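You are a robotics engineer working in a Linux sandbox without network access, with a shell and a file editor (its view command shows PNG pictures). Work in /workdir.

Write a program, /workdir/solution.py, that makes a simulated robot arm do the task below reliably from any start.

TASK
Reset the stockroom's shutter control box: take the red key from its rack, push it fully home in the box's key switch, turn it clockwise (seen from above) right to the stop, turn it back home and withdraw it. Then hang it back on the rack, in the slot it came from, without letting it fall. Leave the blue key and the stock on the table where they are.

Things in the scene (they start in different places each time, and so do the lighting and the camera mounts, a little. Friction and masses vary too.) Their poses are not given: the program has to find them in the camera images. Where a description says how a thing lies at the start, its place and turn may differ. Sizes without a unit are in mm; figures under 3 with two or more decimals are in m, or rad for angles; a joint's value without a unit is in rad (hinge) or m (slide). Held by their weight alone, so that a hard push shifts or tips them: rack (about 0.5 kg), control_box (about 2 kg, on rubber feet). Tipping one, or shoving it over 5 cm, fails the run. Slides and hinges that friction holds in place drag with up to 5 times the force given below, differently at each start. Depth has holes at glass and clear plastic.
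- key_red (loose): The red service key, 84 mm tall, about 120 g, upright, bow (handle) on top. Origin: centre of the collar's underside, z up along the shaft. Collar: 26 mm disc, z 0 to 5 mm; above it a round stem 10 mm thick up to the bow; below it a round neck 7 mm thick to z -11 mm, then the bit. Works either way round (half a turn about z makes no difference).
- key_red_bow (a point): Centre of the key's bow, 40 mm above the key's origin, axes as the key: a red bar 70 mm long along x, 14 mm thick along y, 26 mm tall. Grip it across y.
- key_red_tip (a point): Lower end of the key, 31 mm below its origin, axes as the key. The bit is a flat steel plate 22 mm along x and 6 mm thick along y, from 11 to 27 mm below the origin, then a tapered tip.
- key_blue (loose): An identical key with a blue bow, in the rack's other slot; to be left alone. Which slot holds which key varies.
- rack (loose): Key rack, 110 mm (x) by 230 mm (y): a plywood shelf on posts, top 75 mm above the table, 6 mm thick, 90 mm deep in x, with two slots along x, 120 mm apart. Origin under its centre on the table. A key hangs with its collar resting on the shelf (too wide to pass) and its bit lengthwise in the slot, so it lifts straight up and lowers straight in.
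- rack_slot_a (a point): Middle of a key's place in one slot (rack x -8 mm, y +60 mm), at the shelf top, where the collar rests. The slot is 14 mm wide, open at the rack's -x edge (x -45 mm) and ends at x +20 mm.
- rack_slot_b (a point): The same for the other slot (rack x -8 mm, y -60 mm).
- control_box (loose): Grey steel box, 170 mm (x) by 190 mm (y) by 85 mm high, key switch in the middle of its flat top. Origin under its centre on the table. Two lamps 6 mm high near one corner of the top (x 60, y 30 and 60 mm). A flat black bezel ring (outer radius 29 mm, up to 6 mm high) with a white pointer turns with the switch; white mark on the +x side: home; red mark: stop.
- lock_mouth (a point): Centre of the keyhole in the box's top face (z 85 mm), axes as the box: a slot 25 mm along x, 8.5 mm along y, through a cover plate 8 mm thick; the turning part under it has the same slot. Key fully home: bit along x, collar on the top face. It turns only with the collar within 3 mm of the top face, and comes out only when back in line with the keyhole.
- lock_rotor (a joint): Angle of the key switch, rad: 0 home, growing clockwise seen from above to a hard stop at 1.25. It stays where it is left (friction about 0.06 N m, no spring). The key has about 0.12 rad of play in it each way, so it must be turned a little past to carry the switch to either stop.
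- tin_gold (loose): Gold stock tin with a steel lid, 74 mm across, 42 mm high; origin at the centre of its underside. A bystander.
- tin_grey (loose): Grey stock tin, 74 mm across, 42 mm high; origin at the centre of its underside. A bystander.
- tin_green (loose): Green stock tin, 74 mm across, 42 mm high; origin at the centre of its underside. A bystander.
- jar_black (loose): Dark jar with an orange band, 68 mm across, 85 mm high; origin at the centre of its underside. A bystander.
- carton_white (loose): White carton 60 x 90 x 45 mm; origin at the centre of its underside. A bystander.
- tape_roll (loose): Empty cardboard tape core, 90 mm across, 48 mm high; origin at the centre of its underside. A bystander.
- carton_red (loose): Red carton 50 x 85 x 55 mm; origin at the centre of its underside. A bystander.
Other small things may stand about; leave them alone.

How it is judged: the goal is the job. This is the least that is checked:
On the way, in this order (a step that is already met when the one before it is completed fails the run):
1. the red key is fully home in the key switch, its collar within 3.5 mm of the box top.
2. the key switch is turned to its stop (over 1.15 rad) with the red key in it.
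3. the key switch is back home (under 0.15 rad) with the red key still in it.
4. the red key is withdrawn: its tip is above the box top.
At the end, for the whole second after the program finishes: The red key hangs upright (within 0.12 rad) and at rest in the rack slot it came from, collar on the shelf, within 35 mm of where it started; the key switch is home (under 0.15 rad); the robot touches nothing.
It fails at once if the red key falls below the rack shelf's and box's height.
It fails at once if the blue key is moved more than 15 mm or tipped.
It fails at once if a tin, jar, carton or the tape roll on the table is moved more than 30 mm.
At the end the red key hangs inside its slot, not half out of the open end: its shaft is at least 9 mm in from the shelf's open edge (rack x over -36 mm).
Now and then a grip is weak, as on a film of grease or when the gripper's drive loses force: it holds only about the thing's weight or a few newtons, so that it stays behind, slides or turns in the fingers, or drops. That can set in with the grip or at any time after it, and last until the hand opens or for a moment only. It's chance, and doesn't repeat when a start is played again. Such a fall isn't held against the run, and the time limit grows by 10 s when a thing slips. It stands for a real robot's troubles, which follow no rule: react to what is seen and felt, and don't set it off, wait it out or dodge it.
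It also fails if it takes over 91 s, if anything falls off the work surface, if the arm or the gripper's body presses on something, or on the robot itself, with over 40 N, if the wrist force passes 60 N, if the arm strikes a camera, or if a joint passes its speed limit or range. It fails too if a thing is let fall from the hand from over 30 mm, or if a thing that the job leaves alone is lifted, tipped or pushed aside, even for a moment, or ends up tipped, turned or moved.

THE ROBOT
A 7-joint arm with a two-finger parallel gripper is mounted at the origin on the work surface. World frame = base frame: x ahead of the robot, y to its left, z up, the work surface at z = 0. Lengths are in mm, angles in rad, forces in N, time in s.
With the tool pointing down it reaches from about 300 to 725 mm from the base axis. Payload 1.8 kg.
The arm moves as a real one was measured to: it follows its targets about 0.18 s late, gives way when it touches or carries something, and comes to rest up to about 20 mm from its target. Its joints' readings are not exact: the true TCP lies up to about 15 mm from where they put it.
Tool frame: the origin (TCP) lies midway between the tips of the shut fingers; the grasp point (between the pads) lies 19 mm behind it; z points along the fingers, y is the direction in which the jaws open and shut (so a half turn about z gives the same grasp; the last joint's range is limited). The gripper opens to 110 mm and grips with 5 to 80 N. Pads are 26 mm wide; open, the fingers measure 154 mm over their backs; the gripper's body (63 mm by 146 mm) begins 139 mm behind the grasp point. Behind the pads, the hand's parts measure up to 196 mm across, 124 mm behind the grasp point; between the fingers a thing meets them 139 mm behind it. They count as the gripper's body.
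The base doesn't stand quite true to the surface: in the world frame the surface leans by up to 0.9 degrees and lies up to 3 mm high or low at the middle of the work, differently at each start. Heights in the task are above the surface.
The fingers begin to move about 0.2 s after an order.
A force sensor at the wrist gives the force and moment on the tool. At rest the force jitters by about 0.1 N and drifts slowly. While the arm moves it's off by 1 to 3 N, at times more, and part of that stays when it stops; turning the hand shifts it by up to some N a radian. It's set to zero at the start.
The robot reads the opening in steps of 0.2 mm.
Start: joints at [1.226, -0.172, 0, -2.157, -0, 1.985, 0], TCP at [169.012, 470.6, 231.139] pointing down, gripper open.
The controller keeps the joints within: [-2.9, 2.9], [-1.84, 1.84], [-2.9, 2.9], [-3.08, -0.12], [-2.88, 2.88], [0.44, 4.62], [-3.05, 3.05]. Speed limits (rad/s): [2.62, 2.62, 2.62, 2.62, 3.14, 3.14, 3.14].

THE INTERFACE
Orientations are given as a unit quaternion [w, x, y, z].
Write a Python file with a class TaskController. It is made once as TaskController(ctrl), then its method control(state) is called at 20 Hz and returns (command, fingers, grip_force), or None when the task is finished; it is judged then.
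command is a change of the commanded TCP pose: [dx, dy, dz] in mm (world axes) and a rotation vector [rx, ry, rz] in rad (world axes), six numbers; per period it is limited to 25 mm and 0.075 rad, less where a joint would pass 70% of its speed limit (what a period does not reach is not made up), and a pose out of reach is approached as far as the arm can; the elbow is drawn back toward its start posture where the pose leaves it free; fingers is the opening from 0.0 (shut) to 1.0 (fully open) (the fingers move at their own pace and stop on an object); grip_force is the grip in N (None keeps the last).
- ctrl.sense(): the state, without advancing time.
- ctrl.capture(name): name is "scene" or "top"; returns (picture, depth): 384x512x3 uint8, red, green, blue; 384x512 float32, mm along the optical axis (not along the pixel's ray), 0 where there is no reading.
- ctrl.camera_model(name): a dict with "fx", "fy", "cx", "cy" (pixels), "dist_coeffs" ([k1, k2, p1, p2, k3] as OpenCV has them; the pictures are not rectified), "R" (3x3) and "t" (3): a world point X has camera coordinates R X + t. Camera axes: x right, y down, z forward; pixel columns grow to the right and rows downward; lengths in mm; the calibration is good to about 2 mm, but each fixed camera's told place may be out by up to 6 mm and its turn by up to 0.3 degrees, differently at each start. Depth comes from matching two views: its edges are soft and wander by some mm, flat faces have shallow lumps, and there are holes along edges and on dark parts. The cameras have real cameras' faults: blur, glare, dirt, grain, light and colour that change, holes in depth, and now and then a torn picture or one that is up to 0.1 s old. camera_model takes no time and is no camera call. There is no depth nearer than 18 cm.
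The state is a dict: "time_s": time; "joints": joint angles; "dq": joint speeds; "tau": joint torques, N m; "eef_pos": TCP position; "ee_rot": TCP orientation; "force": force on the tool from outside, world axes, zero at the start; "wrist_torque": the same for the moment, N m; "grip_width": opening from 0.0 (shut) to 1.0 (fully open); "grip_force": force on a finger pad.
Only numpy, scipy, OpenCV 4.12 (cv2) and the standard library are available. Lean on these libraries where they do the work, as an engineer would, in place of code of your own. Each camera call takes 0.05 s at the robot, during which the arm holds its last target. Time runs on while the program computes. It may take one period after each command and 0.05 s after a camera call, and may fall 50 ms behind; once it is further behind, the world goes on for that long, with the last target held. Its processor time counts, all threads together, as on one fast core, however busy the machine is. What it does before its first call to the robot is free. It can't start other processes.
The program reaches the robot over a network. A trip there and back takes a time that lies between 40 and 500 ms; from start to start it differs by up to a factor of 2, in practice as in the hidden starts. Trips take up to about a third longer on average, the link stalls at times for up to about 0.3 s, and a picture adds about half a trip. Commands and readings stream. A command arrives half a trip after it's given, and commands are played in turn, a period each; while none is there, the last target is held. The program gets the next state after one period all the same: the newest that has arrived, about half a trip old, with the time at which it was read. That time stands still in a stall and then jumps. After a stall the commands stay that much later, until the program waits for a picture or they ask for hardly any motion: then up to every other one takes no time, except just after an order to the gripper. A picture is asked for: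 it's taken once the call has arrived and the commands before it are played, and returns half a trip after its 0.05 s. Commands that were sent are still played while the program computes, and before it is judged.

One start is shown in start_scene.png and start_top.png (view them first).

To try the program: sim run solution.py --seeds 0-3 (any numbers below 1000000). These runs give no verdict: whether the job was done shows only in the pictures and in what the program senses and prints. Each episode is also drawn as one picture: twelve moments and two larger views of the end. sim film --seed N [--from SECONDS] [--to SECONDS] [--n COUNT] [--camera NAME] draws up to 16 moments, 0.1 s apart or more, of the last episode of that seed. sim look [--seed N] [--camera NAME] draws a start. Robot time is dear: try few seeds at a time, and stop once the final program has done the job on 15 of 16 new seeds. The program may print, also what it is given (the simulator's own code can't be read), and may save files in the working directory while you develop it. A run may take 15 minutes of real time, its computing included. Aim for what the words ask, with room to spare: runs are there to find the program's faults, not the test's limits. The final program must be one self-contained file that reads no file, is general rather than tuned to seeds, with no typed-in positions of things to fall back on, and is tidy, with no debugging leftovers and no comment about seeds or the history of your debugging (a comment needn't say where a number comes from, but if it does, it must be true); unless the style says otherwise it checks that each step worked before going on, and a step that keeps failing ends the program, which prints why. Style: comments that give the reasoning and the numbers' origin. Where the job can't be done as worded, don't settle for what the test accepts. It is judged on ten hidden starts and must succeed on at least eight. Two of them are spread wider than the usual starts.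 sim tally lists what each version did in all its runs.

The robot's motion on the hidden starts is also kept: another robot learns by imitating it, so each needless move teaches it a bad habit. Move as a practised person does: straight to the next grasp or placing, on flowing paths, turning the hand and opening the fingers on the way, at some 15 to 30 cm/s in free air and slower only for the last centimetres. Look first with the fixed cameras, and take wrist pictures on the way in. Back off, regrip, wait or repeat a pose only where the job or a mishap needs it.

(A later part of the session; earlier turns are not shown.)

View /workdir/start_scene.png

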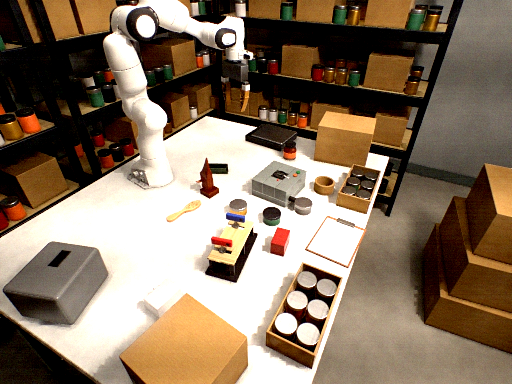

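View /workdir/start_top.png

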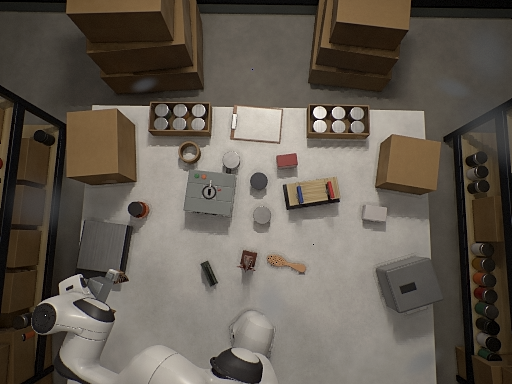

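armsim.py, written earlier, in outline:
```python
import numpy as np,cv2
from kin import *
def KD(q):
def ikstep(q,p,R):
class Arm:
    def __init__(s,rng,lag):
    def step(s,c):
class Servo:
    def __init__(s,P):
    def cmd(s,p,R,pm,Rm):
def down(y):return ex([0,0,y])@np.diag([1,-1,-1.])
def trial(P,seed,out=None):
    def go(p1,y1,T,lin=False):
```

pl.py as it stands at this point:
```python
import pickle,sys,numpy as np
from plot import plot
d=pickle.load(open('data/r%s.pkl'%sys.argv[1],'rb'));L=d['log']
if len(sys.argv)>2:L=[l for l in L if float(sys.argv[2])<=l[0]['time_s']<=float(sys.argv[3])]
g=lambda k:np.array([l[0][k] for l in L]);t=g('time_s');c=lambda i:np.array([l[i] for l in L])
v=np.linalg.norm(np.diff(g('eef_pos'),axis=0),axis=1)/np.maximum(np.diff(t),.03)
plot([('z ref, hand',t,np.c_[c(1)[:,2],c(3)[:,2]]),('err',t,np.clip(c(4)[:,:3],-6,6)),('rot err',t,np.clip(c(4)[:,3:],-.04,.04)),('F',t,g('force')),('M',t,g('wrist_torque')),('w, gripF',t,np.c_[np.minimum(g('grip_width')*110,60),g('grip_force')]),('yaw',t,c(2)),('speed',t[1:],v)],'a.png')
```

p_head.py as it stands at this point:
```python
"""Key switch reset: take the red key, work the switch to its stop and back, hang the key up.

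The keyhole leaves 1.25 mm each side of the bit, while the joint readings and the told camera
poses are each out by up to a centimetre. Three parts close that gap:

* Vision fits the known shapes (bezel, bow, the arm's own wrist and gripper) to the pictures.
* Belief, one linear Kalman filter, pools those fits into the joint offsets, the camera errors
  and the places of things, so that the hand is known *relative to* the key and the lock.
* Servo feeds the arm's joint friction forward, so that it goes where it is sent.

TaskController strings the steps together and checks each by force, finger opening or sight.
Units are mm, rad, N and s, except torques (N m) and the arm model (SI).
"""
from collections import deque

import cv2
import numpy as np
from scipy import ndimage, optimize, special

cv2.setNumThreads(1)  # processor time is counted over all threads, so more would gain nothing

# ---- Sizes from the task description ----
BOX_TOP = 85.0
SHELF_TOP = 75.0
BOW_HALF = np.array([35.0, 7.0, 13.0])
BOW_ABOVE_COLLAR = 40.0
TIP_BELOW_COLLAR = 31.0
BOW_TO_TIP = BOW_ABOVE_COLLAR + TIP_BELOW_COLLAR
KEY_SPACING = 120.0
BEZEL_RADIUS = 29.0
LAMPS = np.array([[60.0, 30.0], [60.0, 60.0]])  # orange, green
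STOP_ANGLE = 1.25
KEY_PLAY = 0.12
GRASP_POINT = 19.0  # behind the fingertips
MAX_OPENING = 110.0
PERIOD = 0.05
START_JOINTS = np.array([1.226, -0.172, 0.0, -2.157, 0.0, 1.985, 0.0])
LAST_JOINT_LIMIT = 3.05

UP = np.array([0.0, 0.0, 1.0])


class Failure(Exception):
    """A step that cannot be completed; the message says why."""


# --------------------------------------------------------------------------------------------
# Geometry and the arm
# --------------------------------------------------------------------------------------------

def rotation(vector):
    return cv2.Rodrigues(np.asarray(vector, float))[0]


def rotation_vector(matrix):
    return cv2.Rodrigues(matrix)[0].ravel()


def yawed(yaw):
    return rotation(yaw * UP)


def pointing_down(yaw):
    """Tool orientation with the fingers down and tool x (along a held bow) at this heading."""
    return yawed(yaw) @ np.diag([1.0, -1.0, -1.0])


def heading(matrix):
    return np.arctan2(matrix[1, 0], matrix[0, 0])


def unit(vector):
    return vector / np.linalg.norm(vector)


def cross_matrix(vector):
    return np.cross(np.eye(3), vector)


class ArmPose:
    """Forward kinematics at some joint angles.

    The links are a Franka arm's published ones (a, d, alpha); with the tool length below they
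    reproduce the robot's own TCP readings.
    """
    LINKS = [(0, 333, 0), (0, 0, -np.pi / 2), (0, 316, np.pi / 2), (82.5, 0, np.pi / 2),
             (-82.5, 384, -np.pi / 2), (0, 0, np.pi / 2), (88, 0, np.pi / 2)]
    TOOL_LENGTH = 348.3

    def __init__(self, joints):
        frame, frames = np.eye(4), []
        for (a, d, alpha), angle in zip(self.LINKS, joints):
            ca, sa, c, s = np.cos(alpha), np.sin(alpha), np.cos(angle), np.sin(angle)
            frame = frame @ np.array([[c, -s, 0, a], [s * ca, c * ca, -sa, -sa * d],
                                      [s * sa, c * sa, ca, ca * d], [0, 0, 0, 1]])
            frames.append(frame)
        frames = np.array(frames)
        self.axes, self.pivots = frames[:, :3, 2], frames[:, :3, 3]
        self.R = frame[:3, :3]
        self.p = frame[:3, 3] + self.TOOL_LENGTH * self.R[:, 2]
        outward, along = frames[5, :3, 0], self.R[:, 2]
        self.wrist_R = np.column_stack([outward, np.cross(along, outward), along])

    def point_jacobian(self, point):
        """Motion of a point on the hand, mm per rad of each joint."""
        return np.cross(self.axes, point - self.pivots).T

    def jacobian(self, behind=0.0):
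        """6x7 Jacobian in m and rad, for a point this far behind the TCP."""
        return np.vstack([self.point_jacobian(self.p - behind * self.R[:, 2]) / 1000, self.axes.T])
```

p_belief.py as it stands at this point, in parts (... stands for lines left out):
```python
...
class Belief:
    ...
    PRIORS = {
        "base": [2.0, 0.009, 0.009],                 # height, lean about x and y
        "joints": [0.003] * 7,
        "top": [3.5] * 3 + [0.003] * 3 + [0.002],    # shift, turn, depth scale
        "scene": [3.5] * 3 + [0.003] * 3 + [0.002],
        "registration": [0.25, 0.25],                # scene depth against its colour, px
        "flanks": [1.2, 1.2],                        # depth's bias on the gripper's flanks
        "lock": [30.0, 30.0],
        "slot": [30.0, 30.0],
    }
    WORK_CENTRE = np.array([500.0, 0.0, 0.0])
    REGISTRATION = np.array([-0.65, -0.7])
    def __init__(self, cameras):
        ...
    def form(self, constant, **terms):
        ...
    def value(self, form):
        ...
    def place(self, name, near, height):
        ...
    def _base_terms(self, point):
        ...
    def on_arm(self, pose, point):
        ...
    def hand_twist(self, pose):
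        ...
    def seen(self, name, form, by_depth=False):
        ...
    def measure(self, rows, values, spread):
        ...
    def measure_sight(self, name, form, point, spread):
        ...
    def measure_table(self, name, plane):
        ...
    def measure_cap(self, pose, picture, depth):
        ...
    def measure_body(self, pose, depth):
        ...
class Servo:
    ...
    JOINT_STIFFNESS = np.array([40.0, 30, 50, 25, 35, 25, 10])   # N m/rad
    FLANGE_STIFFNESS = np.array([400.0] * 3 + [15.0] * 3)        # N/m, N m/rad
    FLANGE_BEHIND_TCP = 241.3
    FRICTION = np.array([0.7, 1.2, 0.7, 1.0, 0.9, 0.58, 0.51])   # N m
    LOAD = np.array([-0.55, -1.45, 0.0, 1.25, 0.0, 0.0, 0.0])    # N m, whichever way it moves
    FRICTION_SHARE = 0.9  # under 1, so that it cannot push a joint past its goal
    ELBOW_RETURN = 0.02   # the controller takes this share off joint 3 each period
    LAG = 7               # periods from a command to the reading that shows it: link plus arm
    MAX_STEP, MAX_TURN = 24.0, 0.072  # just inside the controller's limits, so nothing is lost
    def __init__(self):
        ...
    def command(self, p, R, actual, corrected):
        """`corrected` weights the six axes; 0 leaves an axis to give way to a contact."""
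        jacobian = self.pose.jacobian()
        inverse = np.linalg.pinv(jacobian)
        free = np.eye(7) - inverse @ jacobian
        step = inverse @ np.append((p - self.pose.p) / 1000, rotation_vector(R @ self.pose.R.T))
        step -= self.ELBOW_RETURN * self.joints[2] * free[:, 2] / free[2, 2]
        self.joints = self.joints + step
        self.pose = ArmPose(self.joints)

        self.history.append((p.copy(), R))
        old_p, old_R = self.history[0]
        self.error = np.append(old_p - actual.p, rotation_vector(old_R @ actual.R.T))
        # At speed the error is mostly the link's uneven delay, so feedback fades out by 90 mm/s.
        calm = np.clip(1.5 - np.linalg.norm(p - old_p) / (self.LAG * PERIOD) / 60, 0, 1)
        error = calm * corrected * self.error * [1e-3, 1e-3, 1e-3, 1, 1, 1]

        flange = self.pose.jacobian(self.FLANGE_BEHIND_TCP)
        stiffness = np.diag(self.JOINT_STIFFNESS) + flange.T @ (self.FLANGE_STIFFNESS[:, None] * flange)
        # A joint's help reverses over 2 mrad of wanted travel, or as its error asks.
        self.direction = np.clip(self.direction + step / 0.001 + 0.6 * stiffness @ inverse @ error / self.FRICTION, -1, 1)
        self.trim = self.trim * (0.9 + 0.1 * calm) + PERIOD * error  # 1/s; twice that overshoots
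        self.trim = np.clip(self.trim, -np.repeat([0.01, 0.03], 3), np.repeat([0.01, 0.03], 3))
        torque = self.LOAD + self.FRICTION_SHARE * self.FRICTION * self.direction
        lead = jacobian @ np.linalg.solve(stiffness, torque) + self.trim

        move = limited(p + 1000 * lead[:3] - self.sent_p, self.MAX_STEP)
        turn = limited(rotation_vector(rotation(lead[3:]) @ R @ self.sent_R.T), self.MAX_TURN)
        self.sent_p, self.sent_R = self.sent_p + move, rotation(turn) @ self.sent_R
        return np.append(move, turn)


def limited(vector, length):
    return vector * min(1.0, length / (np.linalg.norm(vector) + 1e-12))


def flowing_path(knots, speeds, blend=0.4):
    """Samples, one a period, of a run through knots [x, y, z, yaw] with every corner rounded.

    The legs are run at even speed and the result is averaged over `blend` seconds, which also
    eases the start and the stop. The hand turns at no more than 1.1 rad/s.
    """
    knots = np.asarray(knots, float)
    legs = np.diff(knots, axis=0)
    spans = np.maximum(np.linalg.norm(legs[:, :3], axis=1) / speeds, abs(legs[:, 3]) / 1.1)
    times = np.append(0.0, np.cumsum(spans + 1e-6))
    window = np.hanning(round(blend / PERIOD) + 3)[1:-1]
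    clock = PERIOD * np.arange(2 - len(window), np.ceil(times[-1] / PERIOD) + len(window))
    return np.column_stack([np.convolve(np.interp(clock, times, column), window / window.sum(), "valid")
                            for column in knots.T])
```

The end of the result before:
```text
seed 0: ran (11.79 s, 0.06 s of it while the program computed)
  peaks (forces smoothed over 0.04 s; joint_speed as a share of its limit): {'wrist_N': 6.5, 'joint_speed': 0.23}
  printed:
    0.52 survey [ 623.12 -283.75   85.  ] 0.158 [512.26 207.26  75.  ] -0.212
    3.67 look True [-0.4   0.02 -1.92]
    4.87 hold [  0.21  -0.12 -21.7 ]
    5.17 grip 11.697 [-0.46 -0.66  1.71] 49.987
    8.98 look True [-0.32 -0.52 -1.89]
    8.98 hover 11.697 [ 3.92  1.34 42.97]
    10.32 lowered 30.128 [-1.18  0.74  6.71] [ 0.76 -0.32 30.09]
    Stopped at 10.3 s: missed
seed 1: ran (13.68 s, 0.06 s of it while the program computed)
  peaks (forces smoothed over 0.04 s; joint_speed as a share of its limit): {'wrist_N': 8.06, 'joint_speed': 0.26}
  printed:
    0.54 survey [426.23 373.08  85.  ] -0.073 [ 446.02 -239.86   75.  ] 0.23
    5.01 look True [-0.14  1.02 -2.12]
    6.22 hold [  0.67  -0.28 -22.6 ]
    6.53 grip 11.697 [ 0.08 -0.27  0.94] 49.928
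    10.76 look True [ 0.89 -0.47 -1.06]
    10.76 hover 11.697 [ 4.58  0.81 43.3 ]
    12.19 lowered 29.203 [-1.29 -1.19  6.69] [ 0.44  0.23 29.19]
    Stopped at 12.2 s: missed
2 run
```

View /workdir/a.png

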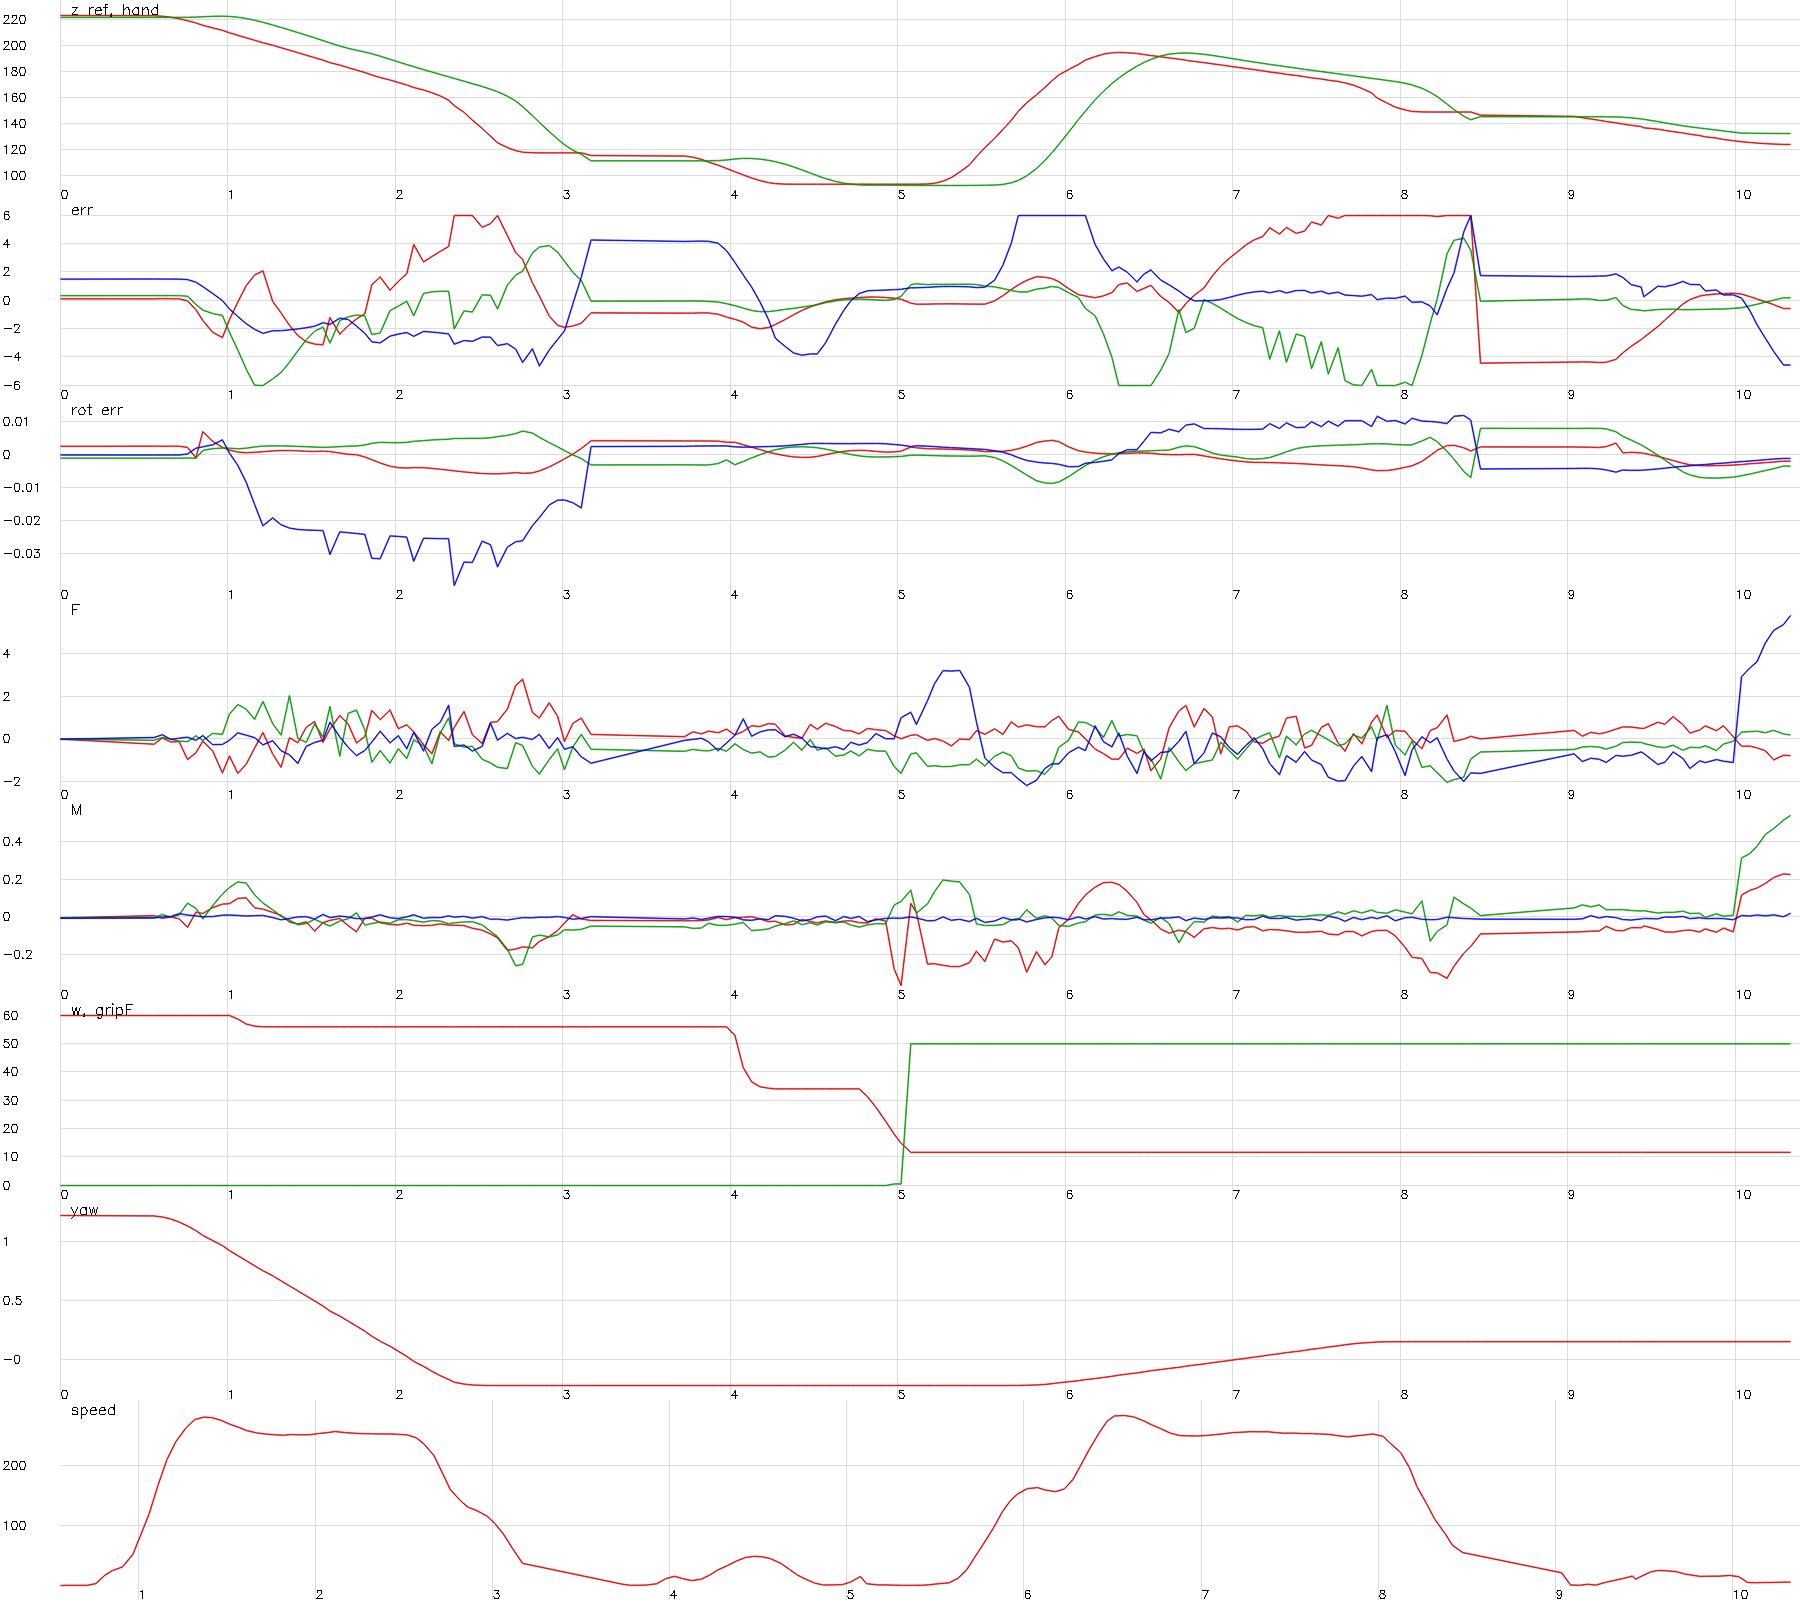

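```bash
cd /workdir; cat > replay.py <<'E'
exec(open('solution.py').read())
import pickle,sys
np.set_printoptions(precision=2,suppress=True,linewidth=170)
class Fake:
    def __init__(s,d):s.d=d;s.i=0
    def camera_model(s,n):return s.d['m'][n]
    def capture(s,n):
        while s.d['pics'][s.i][0]!=n:s.i+=1
        s.i+=1;return s.d['pics'][s.i-1][1]
    def sense(s):return s.d['pics'][s.i-1][2]
E
cat > v7.py <<'E'
exec(open('replay.py').read())
rows=[]
for sd in sys.argv[1:]:
    d=pickle.load(open('data/r%s.pkl'%sd,'rb'));T=TaskController(Fake(d));T.read(d['log'][0][0]);T.survey();b=T.belief;S=T.cameras['scene'];row=[]
    def crop(im,c,parts):
        u=np.round(S.project(c)).astype(int);Z=14;o=cv2.resize(im[u[1]-20:u[1]+20,u[0]-20:u[0]+20,::-1],None,fx=Z,fy=Z,interpolation=2)
        for p in parts:cv2.polylines(o,[cv2.convexHull((((S.project(p)-u+20+.5)*Z)).astype(np.int32))],True,(0,255,0))
        row.append(o)
    c=b.value(b.seen('scene',T.hung_bow));crop(d['pics'][1][1][0],c,[c+block(BOW_HALF)@yawed(T.slot_yaw).T])
    im=T.look_at_hand();c=b.value(b.seen('scene',T.hung_bow));P=T.pose;h=b.value(b.seen('scene',b.on_arm(P,P.p)))
    crop(im,c+[0,0,15],[c+block(BOW_HALF)@yawed(T.slot_yaw).T]+[h+block((13,0,15),(0,s*28,-15))@P.R.T for s in(-1,1)])
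    hold=[n[2][1] for n in d['notes'] if n[2][0]=='hold'][0]*[1,0,1]
    im=T.look_at_hand();P=T.pose;c=b.value(b.seen('scene',b.on_arm(P,P.p+P.R@hold)));l=b.value(b.seen('scene',T.lock))
    crop(im,c-[0,0,30],[c+block(BOW_HALF)@P.R.T,c+block((11,3,8),(0,0,59))@P.R.T,c+disc(13,(0,0,38))@P.R.T,l+disc(29)])
    rows.append(np.hstack(row))
cv2.imwrite('b.png',np.vstack(rows))
E
python3 v7.py 0 1
```

View /workdir/b.png

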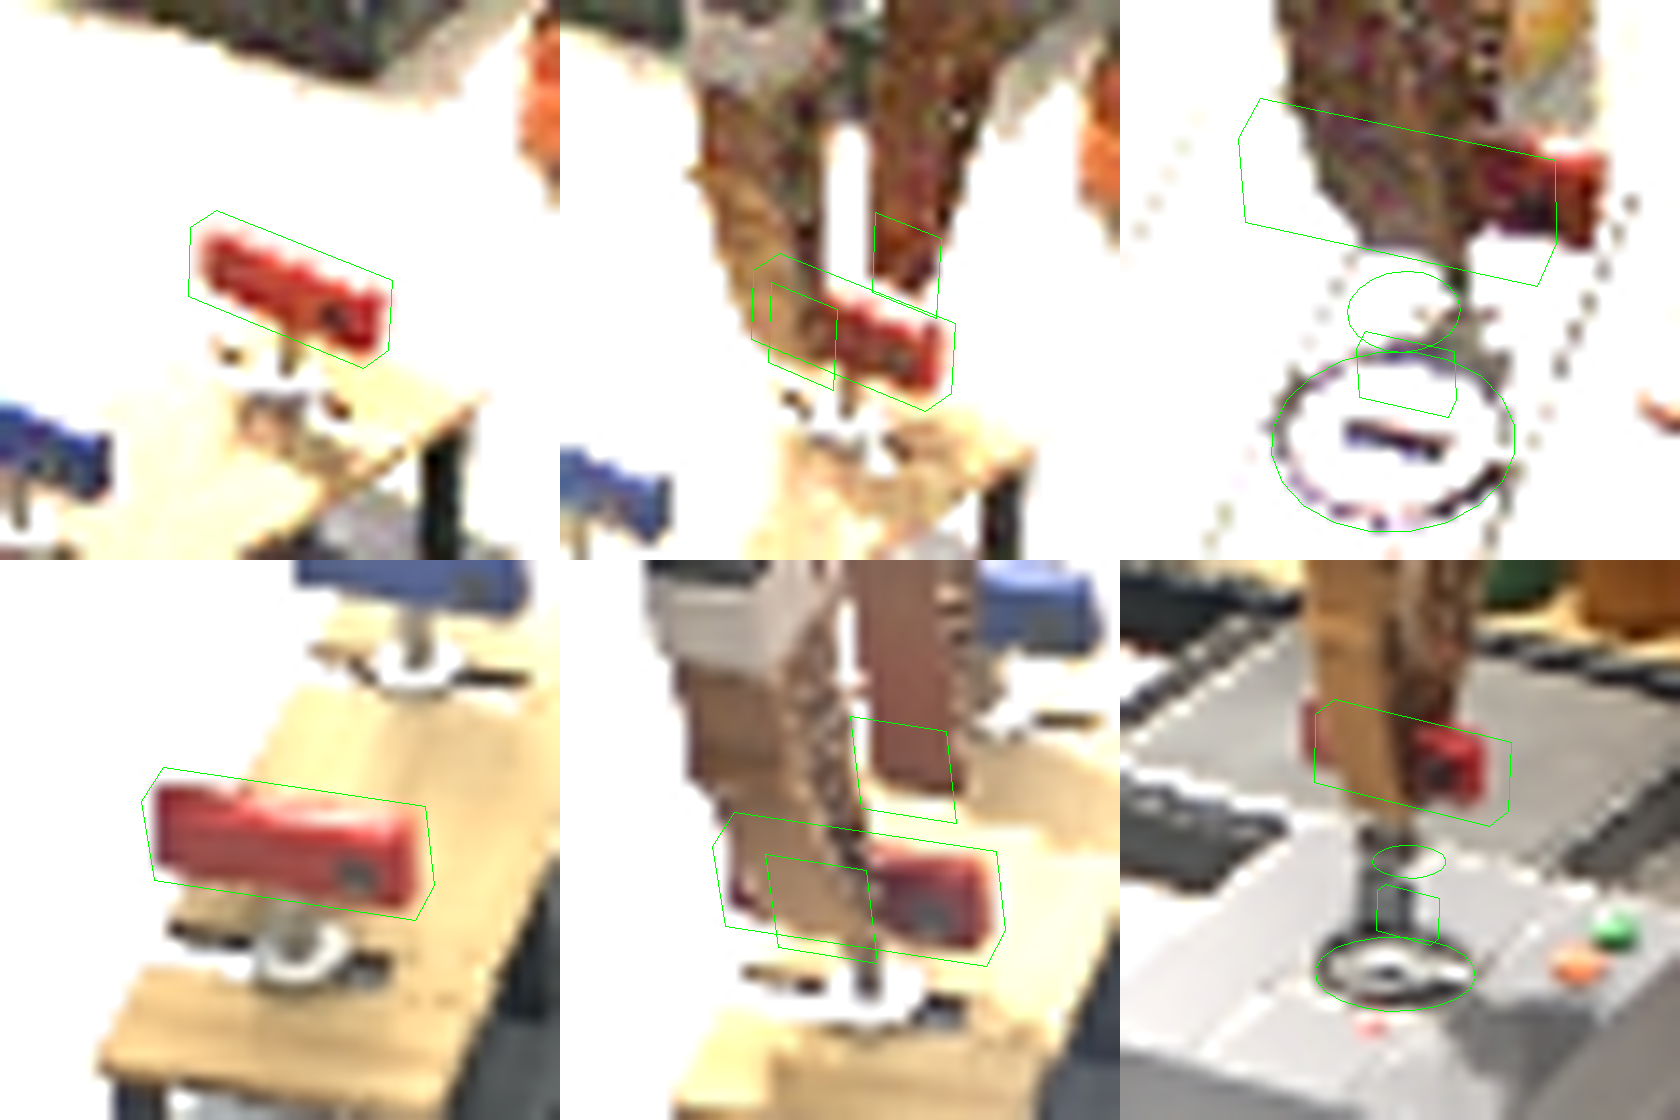

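```bash
cd /workdir; sim film --seed 0 --from 4.5 --to 10.4 --n 6 --camera scene; python3 - <<'E'
exec(open('replay.py').read())
for sd in(0,1):
    d=pickle.load(open('data/r%s.pkl'%sd,'rb'))
    for n,_,s,i in d['pics']:print(n,s['time_s'],s['eef_pos'],abs(s['dq']).max())
    i=[n[0] for n in d['notes'] if n[2][0]=='hold'][0]
    for l in d['log'][i-6:i+26]:s=l[0];print('%.2f'%s['time_s'],s['eef_pos'],s['force'],s['wrist_torque'],'%.1f'%(s['grip_width']*110),round(s['grip_force'],1))
E
```

```text
picture: /workdir/pics/part_0_0.png
top 0.1917 [168.86 470.16 229.62] 0.0004959500974703168
scene 0.5167 [168.86 470.17 229.63] 0.000799069588951057
top 3.4167 [514.09 206.49 118.56] 0.06371552984469682
scene 3.6667 [514.17 206.21 118.49] 0.005724615981290033
top 8.7333 [ 625.97 -283.78  148.41] 0.06388412701211522
scene 8.9833 [ 627.4  -285.61  150.49] 0.010562178485567184
4.57 [513.63 206.55 104.88] [ 0.74 -0.4  -0.46] [-0.02 -0.02  0.01] 34.1 0.0
4.62 [513.48 206.44 102.73] [ 0.59 -0.8  -0.36] [-0.03 -0.03 -0.02] 34.1 0.0
4.67 [513.42 206.37 101.39] [ 0.4  -0.75 -0.49] [-0.02 -0.02  0.  ] 34.1 0.0
4.72 [513.38 206.35 100.65] [ 0.39 -0.56 -0.15] [-0.02 -0.04 -0.01] 34.1 0.0
4.77 [513.34 206.33 100.14] [ 0.25 -0.79 -0.28] [-0.03 -0.05  0.  ] 34.1 0.0
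4.82 [513.3  206.35  99.94] [ 0.5  -0.48 -0.16] [-0.03 -0.04 -0.02] 31.4 0.0
4.87 [513.3  206.37  99.91] [ 0.44 -0.56  0.26] [-0.01 -0.03 -0.01] 27.6 0.0
4.92 [513.34 206.41  99.89] [ 0.4  -0.57  0.02] [-0.02 -0.03 -0.01] 22.6 0.0
4.97 [513.39 206.34  99.87] [ 0.16 -1.29  0.01] [-0.27  0.06 -0.  ] 18.2 0.5
5.02 [513.46 206.12  99.83] [ 0.02 -1.61  1.01] [-0.36  0.08 -0.  ] 14.9 0.5
5.08 [513.74 205.29  99.73] [ 0.18 -0.7   1.26] [0.07 0.14 0.  ] 11.7 50.0
5.11 [513.81 205.23  99.73] [ 0.21 -0.65  0.69] [ 0.02  0.02 -0.  ] 11.7 50.0
5.17 [513.81 205.29  99.7 ] [-0.06 -1.28  1.82] [-0.25  0.07 -0.02] 11.7 50.0
5.22 [513.8  205.26  99.67] [ 0.03 -1.25  2.61] [-0.24  0.14 -0.02] 11.7 50.0
5.27 [513.79 205.26  99.64] [-0.09 -1.3   3.22] [-0.25  0.2   0.  ] 11.7 50.0
5.32 [513.79 205.25  99.64] [-0.32 -1.29  3.2 ] [-0.26  0.19 -0.02] 11.7 50.0
5.37 [513.8  205.25  99.65] [ 0.   -1.21  3.23] [-0.26  0.19 -0.01] 11.7 50.0
5.42 [513.81 205.24  99.67] [-0.02 -1.2   2.44] [-0.24  0.12 -0.02] 11.7 50.0
5.47 [513.82 205.27  99.72] [ 0.4  -0.95  0.8 ] [-0.18 -0.03 -0.01] 11.7 50.0
5.52 [513.82 205.37  99.83] [ 0.22 -1.26 -0.89] [-0.23 -0.04 -0.03] 11.7 50.0
5.58 [513.59 205.43  99.95] [ 0.48 -0.81 -1.32] [-0.11 -0.04 -0.02] 11.7 50.0
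5.62 [513.22 205.54 100.42] [ 0.22 -0.61 -1.58] [-0.13 -0.04 -0.  ] 11.7 50.0
5.67 [512.78 205.65 101.66] [ 0.81 -0.79 -1.58] [-0.12 -0.01 -0.01] 11.7 50.0
5.72 [512.45 205.72 103.55] [ 0.57 -1.36 -1.88] [-0.16 -0.01 -0.01] 11.7 50.0
5.77 [512.13 205.7  106.98] [ 0.67 -1.5  -2.18] [-0.29  0.04 -0.02] 11.7 50.0
5.83 [511.86 205.43 112.59] [ 0.58 -1.49 -1.94] [-0.18 -0.   -0.01] 11.7 50.0
5.88 [511.89 205.29 118.76] [ 0.58 -1.65 -1.38] [-0.25  0.01 -0.  ] 11.7 50.0
5.92 [511.97 205.11 124.62] [ 0.87 -1.29 -1.16] [-0.21 -0.    0.  ] 11.7 50.0
5.96 [512.18 205.11 130.98] [ 1.07 -0.38 -1.17] [-0.06 -0.04 -0.  ] 11.7 50.0
6.02 [512.69 205.32 140.47] [ 0.46 -0.06 -0.64] [-0.01 -0.05 -0.01] 11.7 50.0
6.08 [513.23 205.   150.02] [ 0.34  0.8  -0.38] [ 0.07 -0.03  0.  ] 11.7 50.0
6.12 [513.7  203.97 156.61] [ 0.01  0.78 -0.54] [ 0.12 -0.02 -0.01] 11.7 50.0
top 0.1917 [168.84 470.17 229.63] 0.0006426241518285829
scene 0.5417 [168.86 470.16 229.62] 0.000990817409400253
top 4.7417 [ 446.89 -241.58  117.54] 0.1330139033930678
scene 5.0083 [ 446.87 -241.8   117.61] 0.009433206877407032
top 10.475 [432.25 369.35 149.61] 0.0863085284869898
scene 10.7583 [433.36 371.05 151.33] 0.004430192485120911
5.92 [ 446.99 -245.42  102.78] [-0.77  0.26 -0.67] [-0.04  0.01 -0.01] 34.1 0.0
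5.96 [ 446.82 -245.7   101.38] [-0.76 -0.1  -0.47] [-0.03  0.02  0.01] 34.1 0.0
6.03 [ 446.5  -246.16   99.12] [-0.37 -0.15 -0.37] [-0.02  0.03  0.  ] 34.1 0.0
6.08 [ 446.34 -246.45   97.99] [-0.16 -0.35  0.22] [-0.03  0.02  0.02] 34.1 0.0
6.12 [ 446.3  -246.58   97.28] [-0.19  0.09 -0.23] [-0.03  0.01  0.  ] 34.1 0.0
6.17 [ 446.32 -246.6    96.91] [-0.5   0.01 -0.13] [-0.02  0.02 -0.  ] 32.1 0.0
6.22 [ 446.37 -246.58   96.79] [-0.31  0.2   0.01] [-0.03  0.01 -0.  ] 28.6 0.0
6.28 [ 446.49 -246.61   96.8 ] [-0.31  0.41  0.21] [ 0.12 -0.06 -0.01] 24.4 0.0
6.33 [ 446.66 -246.75   96.82] [-0.44  0.04 -0.09] [-0.02 -0.03 -0.  ] 20.2 0.0
6.38 [ 446.77 -246.95   96.86] [-0.66 -0.13  0.41] [-0.17 -0.01 -0.01] 15.9 0.3
6.42 [ 447.2  -247.56   96.98] [ 0.51 -0.95 -1.33] [-0.58 -0.19 -0.01] 11.9 48.7
6.47 [ 447.16 -248.01   96.87] [0.14 0.34 0.74] [ 0.17 -0.14  0.01] 11.7 49.9
6.53 [ 447.16 -247.98   96.85] [-0.32 -0.74  0.96] [-0.26  0.09  0.  ] 11.7 49.9
6.57 [ 447.2  -247.93   96.85] [-0.51 -0.38  1.37] [-0.24  0.12 -0.01] 11.7 49.9
6.62 [ 447.17 -247.95   96.82] [-0.46 -0.03  2.05] [-0.14  0.11  0.  ] 11.7 49.9
6.66 [ 447.17 -247.94   96.81] [-0.71 -0.32  2.19] [-0.15  0.15  0.01] 11.7 49.9
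6.72 [ 447.16 -247.94   96.8 ] [-0.69 -0.42  3.05] [-0.16  0.18 -0.  ] 11.7 49.9
6.78 [ 447.15 -247.95   96.78] [-0.69 -0.24  3.37] [-0.15  0.19 -0.  ] 11.7 49.9
6.83 [ 447.17 -247.94   96.81] [-0.76 -0.46  2.65] [-0.25  0.2   0.  ] 11.7 49.9
6.88 [ 447.17 -247.98   96.96] [-0.05 -0.2  -0.64] [-0.09 -0.04 -0.01] 11.7 49.9
6.92 [ 446.95 -247.71   96.97] [-0.69  0.   -1.02] [-0.09  0.    0.  ] 11.7 49.9
6.97 [ 446.73 -247.39   97.24] [-0.34 -0.65 -1.68] [-0.34 -0.09  0.  ] 11.7 49.9
7.03 [ 446.68 -247.45   98.06] [-0.25 -0.81 -2.  ] [-0.34 -0.09  0.  ] 11.7 49.9
7.08 [ 446.59 -247.56   99.78] [-0.14 -0.76 -1.87] [-0.36 -0.08  0.  ] 11.7 49.9
7.12 [ 446.51 -247.7   102.7 ] [-0.47 -0.27 -2.02] [-0.41 -0.08  0.01] 11.7 49.9
7.17 [ 446.51 -247.88  106.96] [-0.66 -0.49 -2.85] [-0.36 -0.07  0.02] 11.7 49.9
7.22 [ 446.64 -248.01  112.56] [-0.33 -1.56 -3.3 ] [-0.41 -0.09  0.02] 11.7 49.9
7.28 [ 446.88 -248.09  119.24] [ 0.18 -2.06 -2.54] [-0.4  -0.1   0.03] 11.7 49.9
7.33 [ 447.12 -247.74  126.69] [-0.66 -1.55 -1.26] [-0.17 -0.03  0.01] 11.7 49.9
7.38 [ 447.09 -246.15  134.42] [-0.86 -1.28 -0.99] [-0.18 -0.03 -0.  ] 11.7 49.9
7.42 [ 446.94 -243.1   141.91] [-0.07 -1.78 -0.6 ] [-0.27 -0.03  0.  ] 11.7 49.9
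7.47 [ 446.64 -238.13  148.95] [-0.55 -1.59  0.22] [-0.25  0.06  0.01] 11.7 49.9
```

View /workdir/pics/part_0_0.png

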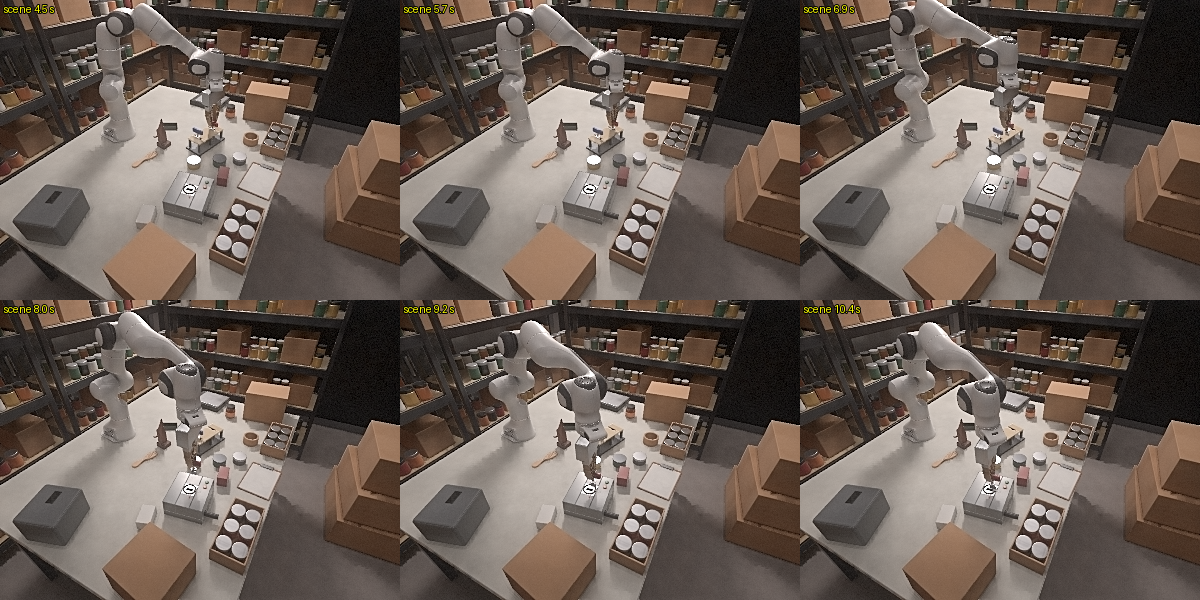

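```bash
cd /workdir; cat > v8.py <<'E'
exec(open('replay.py').read())
rows=[]
for sd in sys.argv[1:]:
    d=pickle.load(open('data/r%s.pkl'%sd,'rb'));T=TaskController(Fake(d));T.read(d['log'][0][0]);T.survey();b=T.belief;S=T.cameras['scene'];row=[]
    om=b.measure
    def meas(rows,values,spread):
        r=values-np.atleast_2d(rows)@b.mean;ok=om(rows,values,spread);print('   ',r,np.sqrt(np.diag(np.atleast_2d(rows)@b.covariance@np.atleast_2d(rows).T)),ok);return ok
    b.measure=meas
    for k in range(2):
        im=T.look_at_hand();P=T.pose;h=b.value(b.seen('scene',b.on_arm(P,P.p)));w=T.width/2;print(b.mean[3:10]*1000)
        u=np.round(S.project(h+[0,0,100])).astype(int);Z=10;o=cv2.resize(im[u[1]-45:u[1]+45,u[0]-25:u[0]+25,::-1],None,fx=Z,fy=Z,interpolation=2)
        R=b.hand_twist(P)@P.R
        for p in [block((13,0,60),(0,s*w,-60)) for s in(-1,1)]+[block((25,73,36),(0,0,-194)),block((25,0,36),(0,73,-194))]:cv2.polylines(o,[cv2.convexHull((((S.project(h+p@R.T)-u+[25,45]+.5)*Z)).astype(np.int32))],True,(0,255,0))
        row.append(o)
    rows+=row
cv2.imwrite('b.png',np.hstack(rows))
E
python3 v8.py 0 1
```

View /workdir/b.png

```text
    [ 0.5  -1.14] [0.47 0.46] True
    [2.67] [0.63] True
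    [0.66] [1.26] True
    [-2.14] [1.23] True
[ 0.08  4.01  1.06  0.06  0.25 -0.76 -0.02]
    [0.05 2.21] [0.44 0.45] True
    [2.88] [0.65] True
    [2.09] [1.02] True
    [-0.64] [0.99] True
[-1.27  5.34  1.81  0.05  0.88 -0.62 -0.02]
    [-3.83 -0.73] [0.48 0.49] True
    [2.73] [0.67] True
    [2.24] [1.23] True
    [1.37] [1.25] True
[ 2.46  1.88  2.43 -2.55 -0.43  0.15  0.01]
    [1.36 0.13] [0.37 0.34] True
    [1.78] [0.54] True
    [5.66] [1.12] True
    [-0.53] [1.12] True
[ 1.56  4.02  2.06 -2.29 -1.64  1.28  0.03]
```

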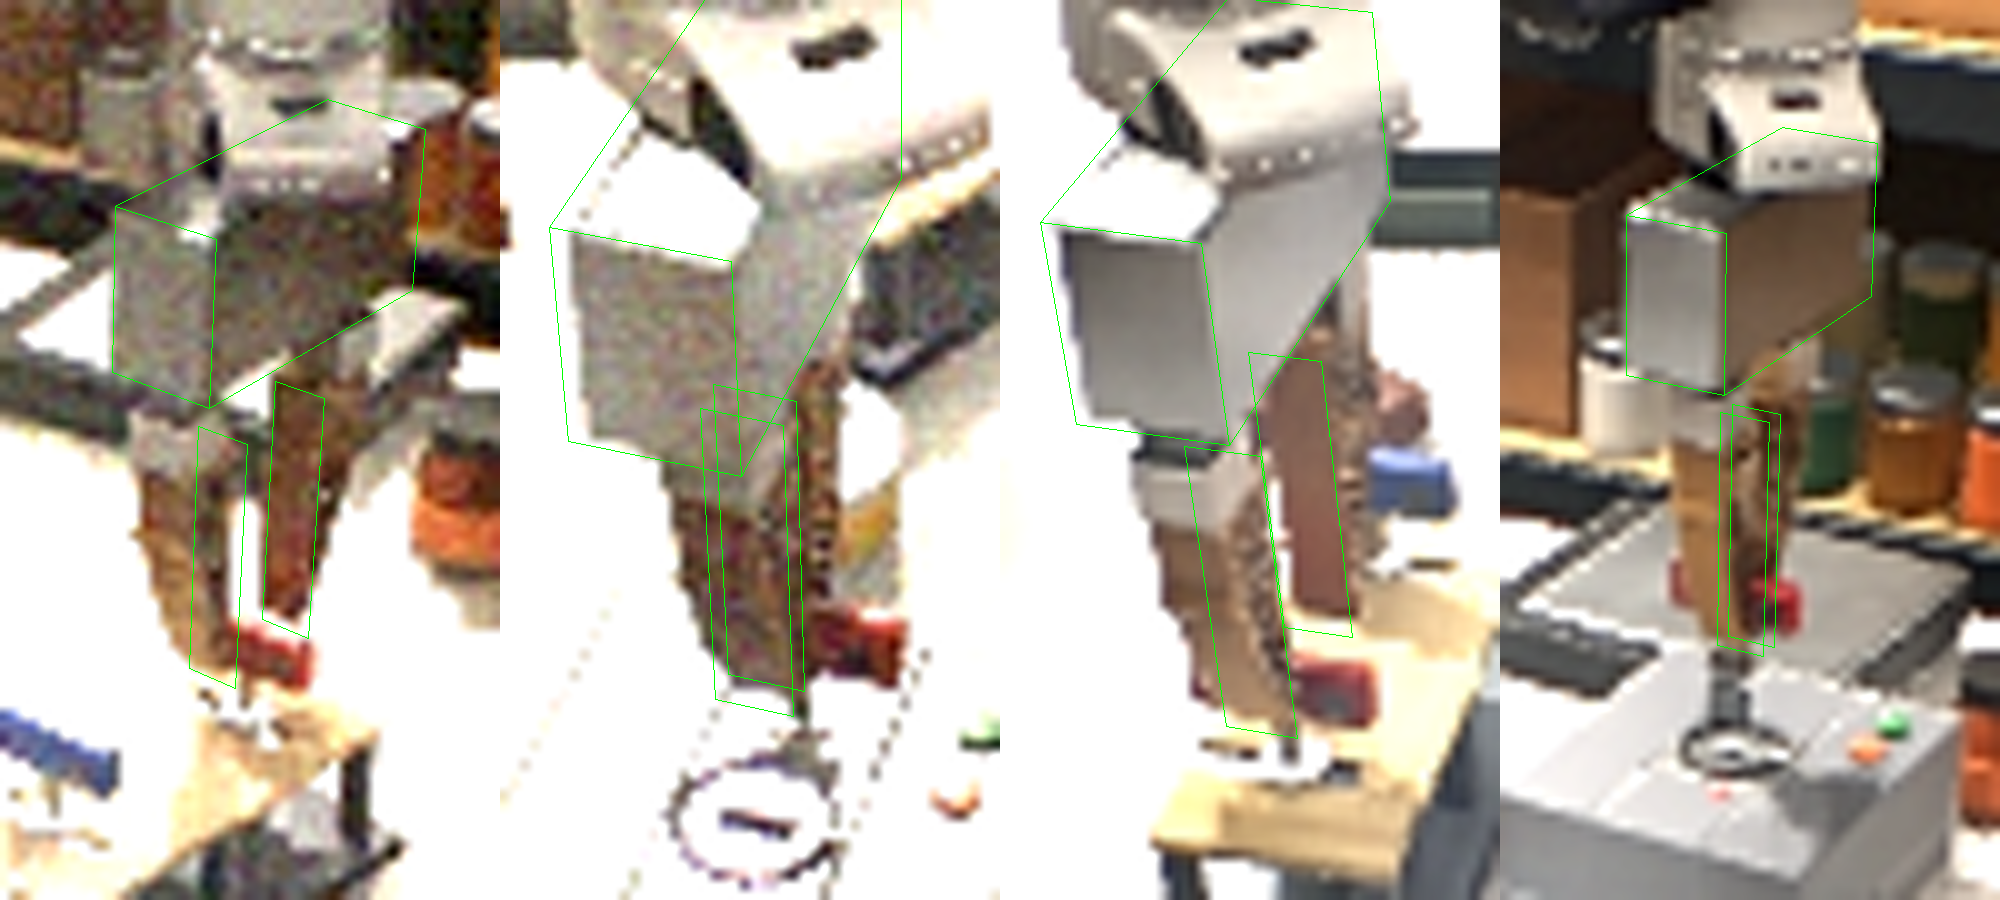

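```bash
cd /workdir; cat > sv.py <<'E'
import armsim,sys
from armsim import Arm,np
src=open('p_head.py').read()+open('p_belief.py').read()
def run(a):
    reps,blend,wait=a;s=src
    for x,y in reps:
        assert x in s;s=s.replace(x,y)
    N={};exec(s,N);out=[]
    for seed in range(10):
        rng=np.random.default_rng(seed);A=Arm(rng,rng.integers(4,7));sv=N['Servo']();p=sv.pose.p;y=1.226;sg=rng.choice([-1,1])
        def tick(p,y):A.step(sv.command(p,N['pointing_down'](y),N['ArmPose'](A.q),np.ones(6)))
        pos=lambda:N['ArmPose'](A.q).p
        for side in(sg,-sg):
            t=np.array([rng.uniform(430,600),side*rng.uniform(120,320),140]);yy=rng.uniform(-.4,.4)
            for q in N['flowing_path']([[*p,y],[*p[:2],max(p[2],185),y],[*t[:2],170,yy],[*t,yy]],np.array([140,260,140]),blend):tick(q[:3],q[3])
            for i in range(wait):tick(t,yy)
            sq=sv.joints.copy();qc=A.qc.copy();P=[]
            for i in range(len(A.buf)+8):   # picture: commands flushed, target held
                A.qc=qc;A.step(np.zeros(6));A.buf[-1]=qc;P.append(pos())
            A.qc=qc;k=len(A.buf)
            r=[np.linalg.norm(P[k-2]-P[k]),np.linalg.norm(P[k+3]-P[k+5]),np.linalg.norm(P[-1][:2]-t[:2]),P[-1][2]-t[2]]
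            p=t.copy();y=yy;t=t+np.r_[rng.normal(0,2,2),0]
            for i in range(18):
                p=p+np.r_[N['limited'](.5*(t-p)[:2],1.5),-1];tick(p,y)
                if i in(11,17):r.append(np.linalg.norm(pos()[:2]-t[:2]))
            out.append(r)
    return a,np.sqrt((np.array(out)**2).mean(0)).round(2),abs(np.array(out)).max(0).round(1)
if __name__=='__main__':
    from multiprocessing import Pool
    old="calm = np.clip(1.5 - np.linalg.norm(p - old_p) / (self.LAG * PERIOD) / 60, 0, 1)"
    def c(n,v):return [(old,old.replace('calm =','calm = self.calm =').replace('np.clip(','np.clip(min(getattr(self,"calm",0)+%g,'%n).replace('/ 60,','/ %g),'%v))]
    for r in Pool(4).map(run,[([],.4,5),([],.6,3),([],.6,7),(c(1,30),.6,3),(c(.15,30),.6,3),(c(.15,60),.6,3),(c(.15,30),.6,6),(c(.15,30),.8,2),(c(.15,30),.5,4),(c(.08,40),.6,3),(c(.15,30),.6,0),(c(.15,30),.8,0)]):print([x[1][14:70] for x in r[0][0]],r[0][1:],*r[1:])
E
OMP_NUM_THREADS=1 OPENBLAS_NUM_THREADS=1 python3 sv.py
```

```text
[] (0.4, 5) [0.82 0.16 1.55 1.96 1.31 0.99] [1.6 0.5 3.1 3.6 2.6 1.9]
[] (0.6, 3) [0.75 0.15 1.41 1.84 1.2  1.02] [1.6 0.4 3.  3.7 2.6 2. ]
[] (0.6, 7) [0.96 0.16 1.45 1.05 1.32 1.04] [2.  0.4 3.5 2.  2.8 2.3]
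['lm = np.clip(min(getattr(self,"calm",0)+1,1.5 - np.linal'] (0.6, 3) [0.63 0.15 1.38 1.45 1.2  0.91] [1.3 0.3 2.9 2.9 2.4 1.9]
['lm = np.clip(min(getattr(self,"calm",0)+0.15,1.5 - np.li'] (0.6, 3) [0.47 0.09 1.63 1.69 1.12 0.91] [0.9 0.3 2.8 3.  2.4 1.9]
['lm = np.clip(min(getattr(self,"calm",0)+0.15,1.5 - np.li'] (0.6, 3) [0.65 0.16 1.38 1.62 1.19 0.96] [1.5 0.3 2.9 3.1 2.5 1.9]
['lm = np.clip(min(getattr(self,"calm",0)+0.15,1.5 - np.li'] (0.6, 6) [0.57 0.12 1.32 1.25 1.22 0.91] [1.5 0.3 2.5 2.2 2.7 2. ]
['lm = np.clip(min(getattr(self,"calm",0)+0.15,1.5 - np.li'] (0.8, 2) [0.44 0.09 1.34 1.21 1.09 0.96] [0.7 0.3 2.4 2.3 2.4 1.9]
['lm = np.clip(min(getattr(self,"calm",0)+0.15,1.5 - np.li'] (0.5, 4) [0.45 0.1  1.68 1.82 1.15 0.92] [0.8 0.2 3.2 3.5 2.4 1.8]
['lm = np.clip(min(getattr(self,"calm",0)+0.08,1.5 - np.li'] (0.6, 3) [0.45 0.1  1.64 1.72 1.16 0.91] [0.8 0.3 2.8 3.  2.4 1.8]
['lm = np.clip(min(getattr(self,"calm",0)+0.15,1.5 - np.li'] (0.6, 0) [1.04 0.1  1.74 1.59 1.23 0.88] [1.6 0.3 2.8 2.9 2.6 2. ]
['lm = np.clip(min(getattr(self,"calm",0)+0.15,1.5 - np.li'] (0.8, 0) [0.71 0.08 1.44 1.19 1.07 0.92] [1.4 0.2 2.4 2.3 2.4 2. ]
```

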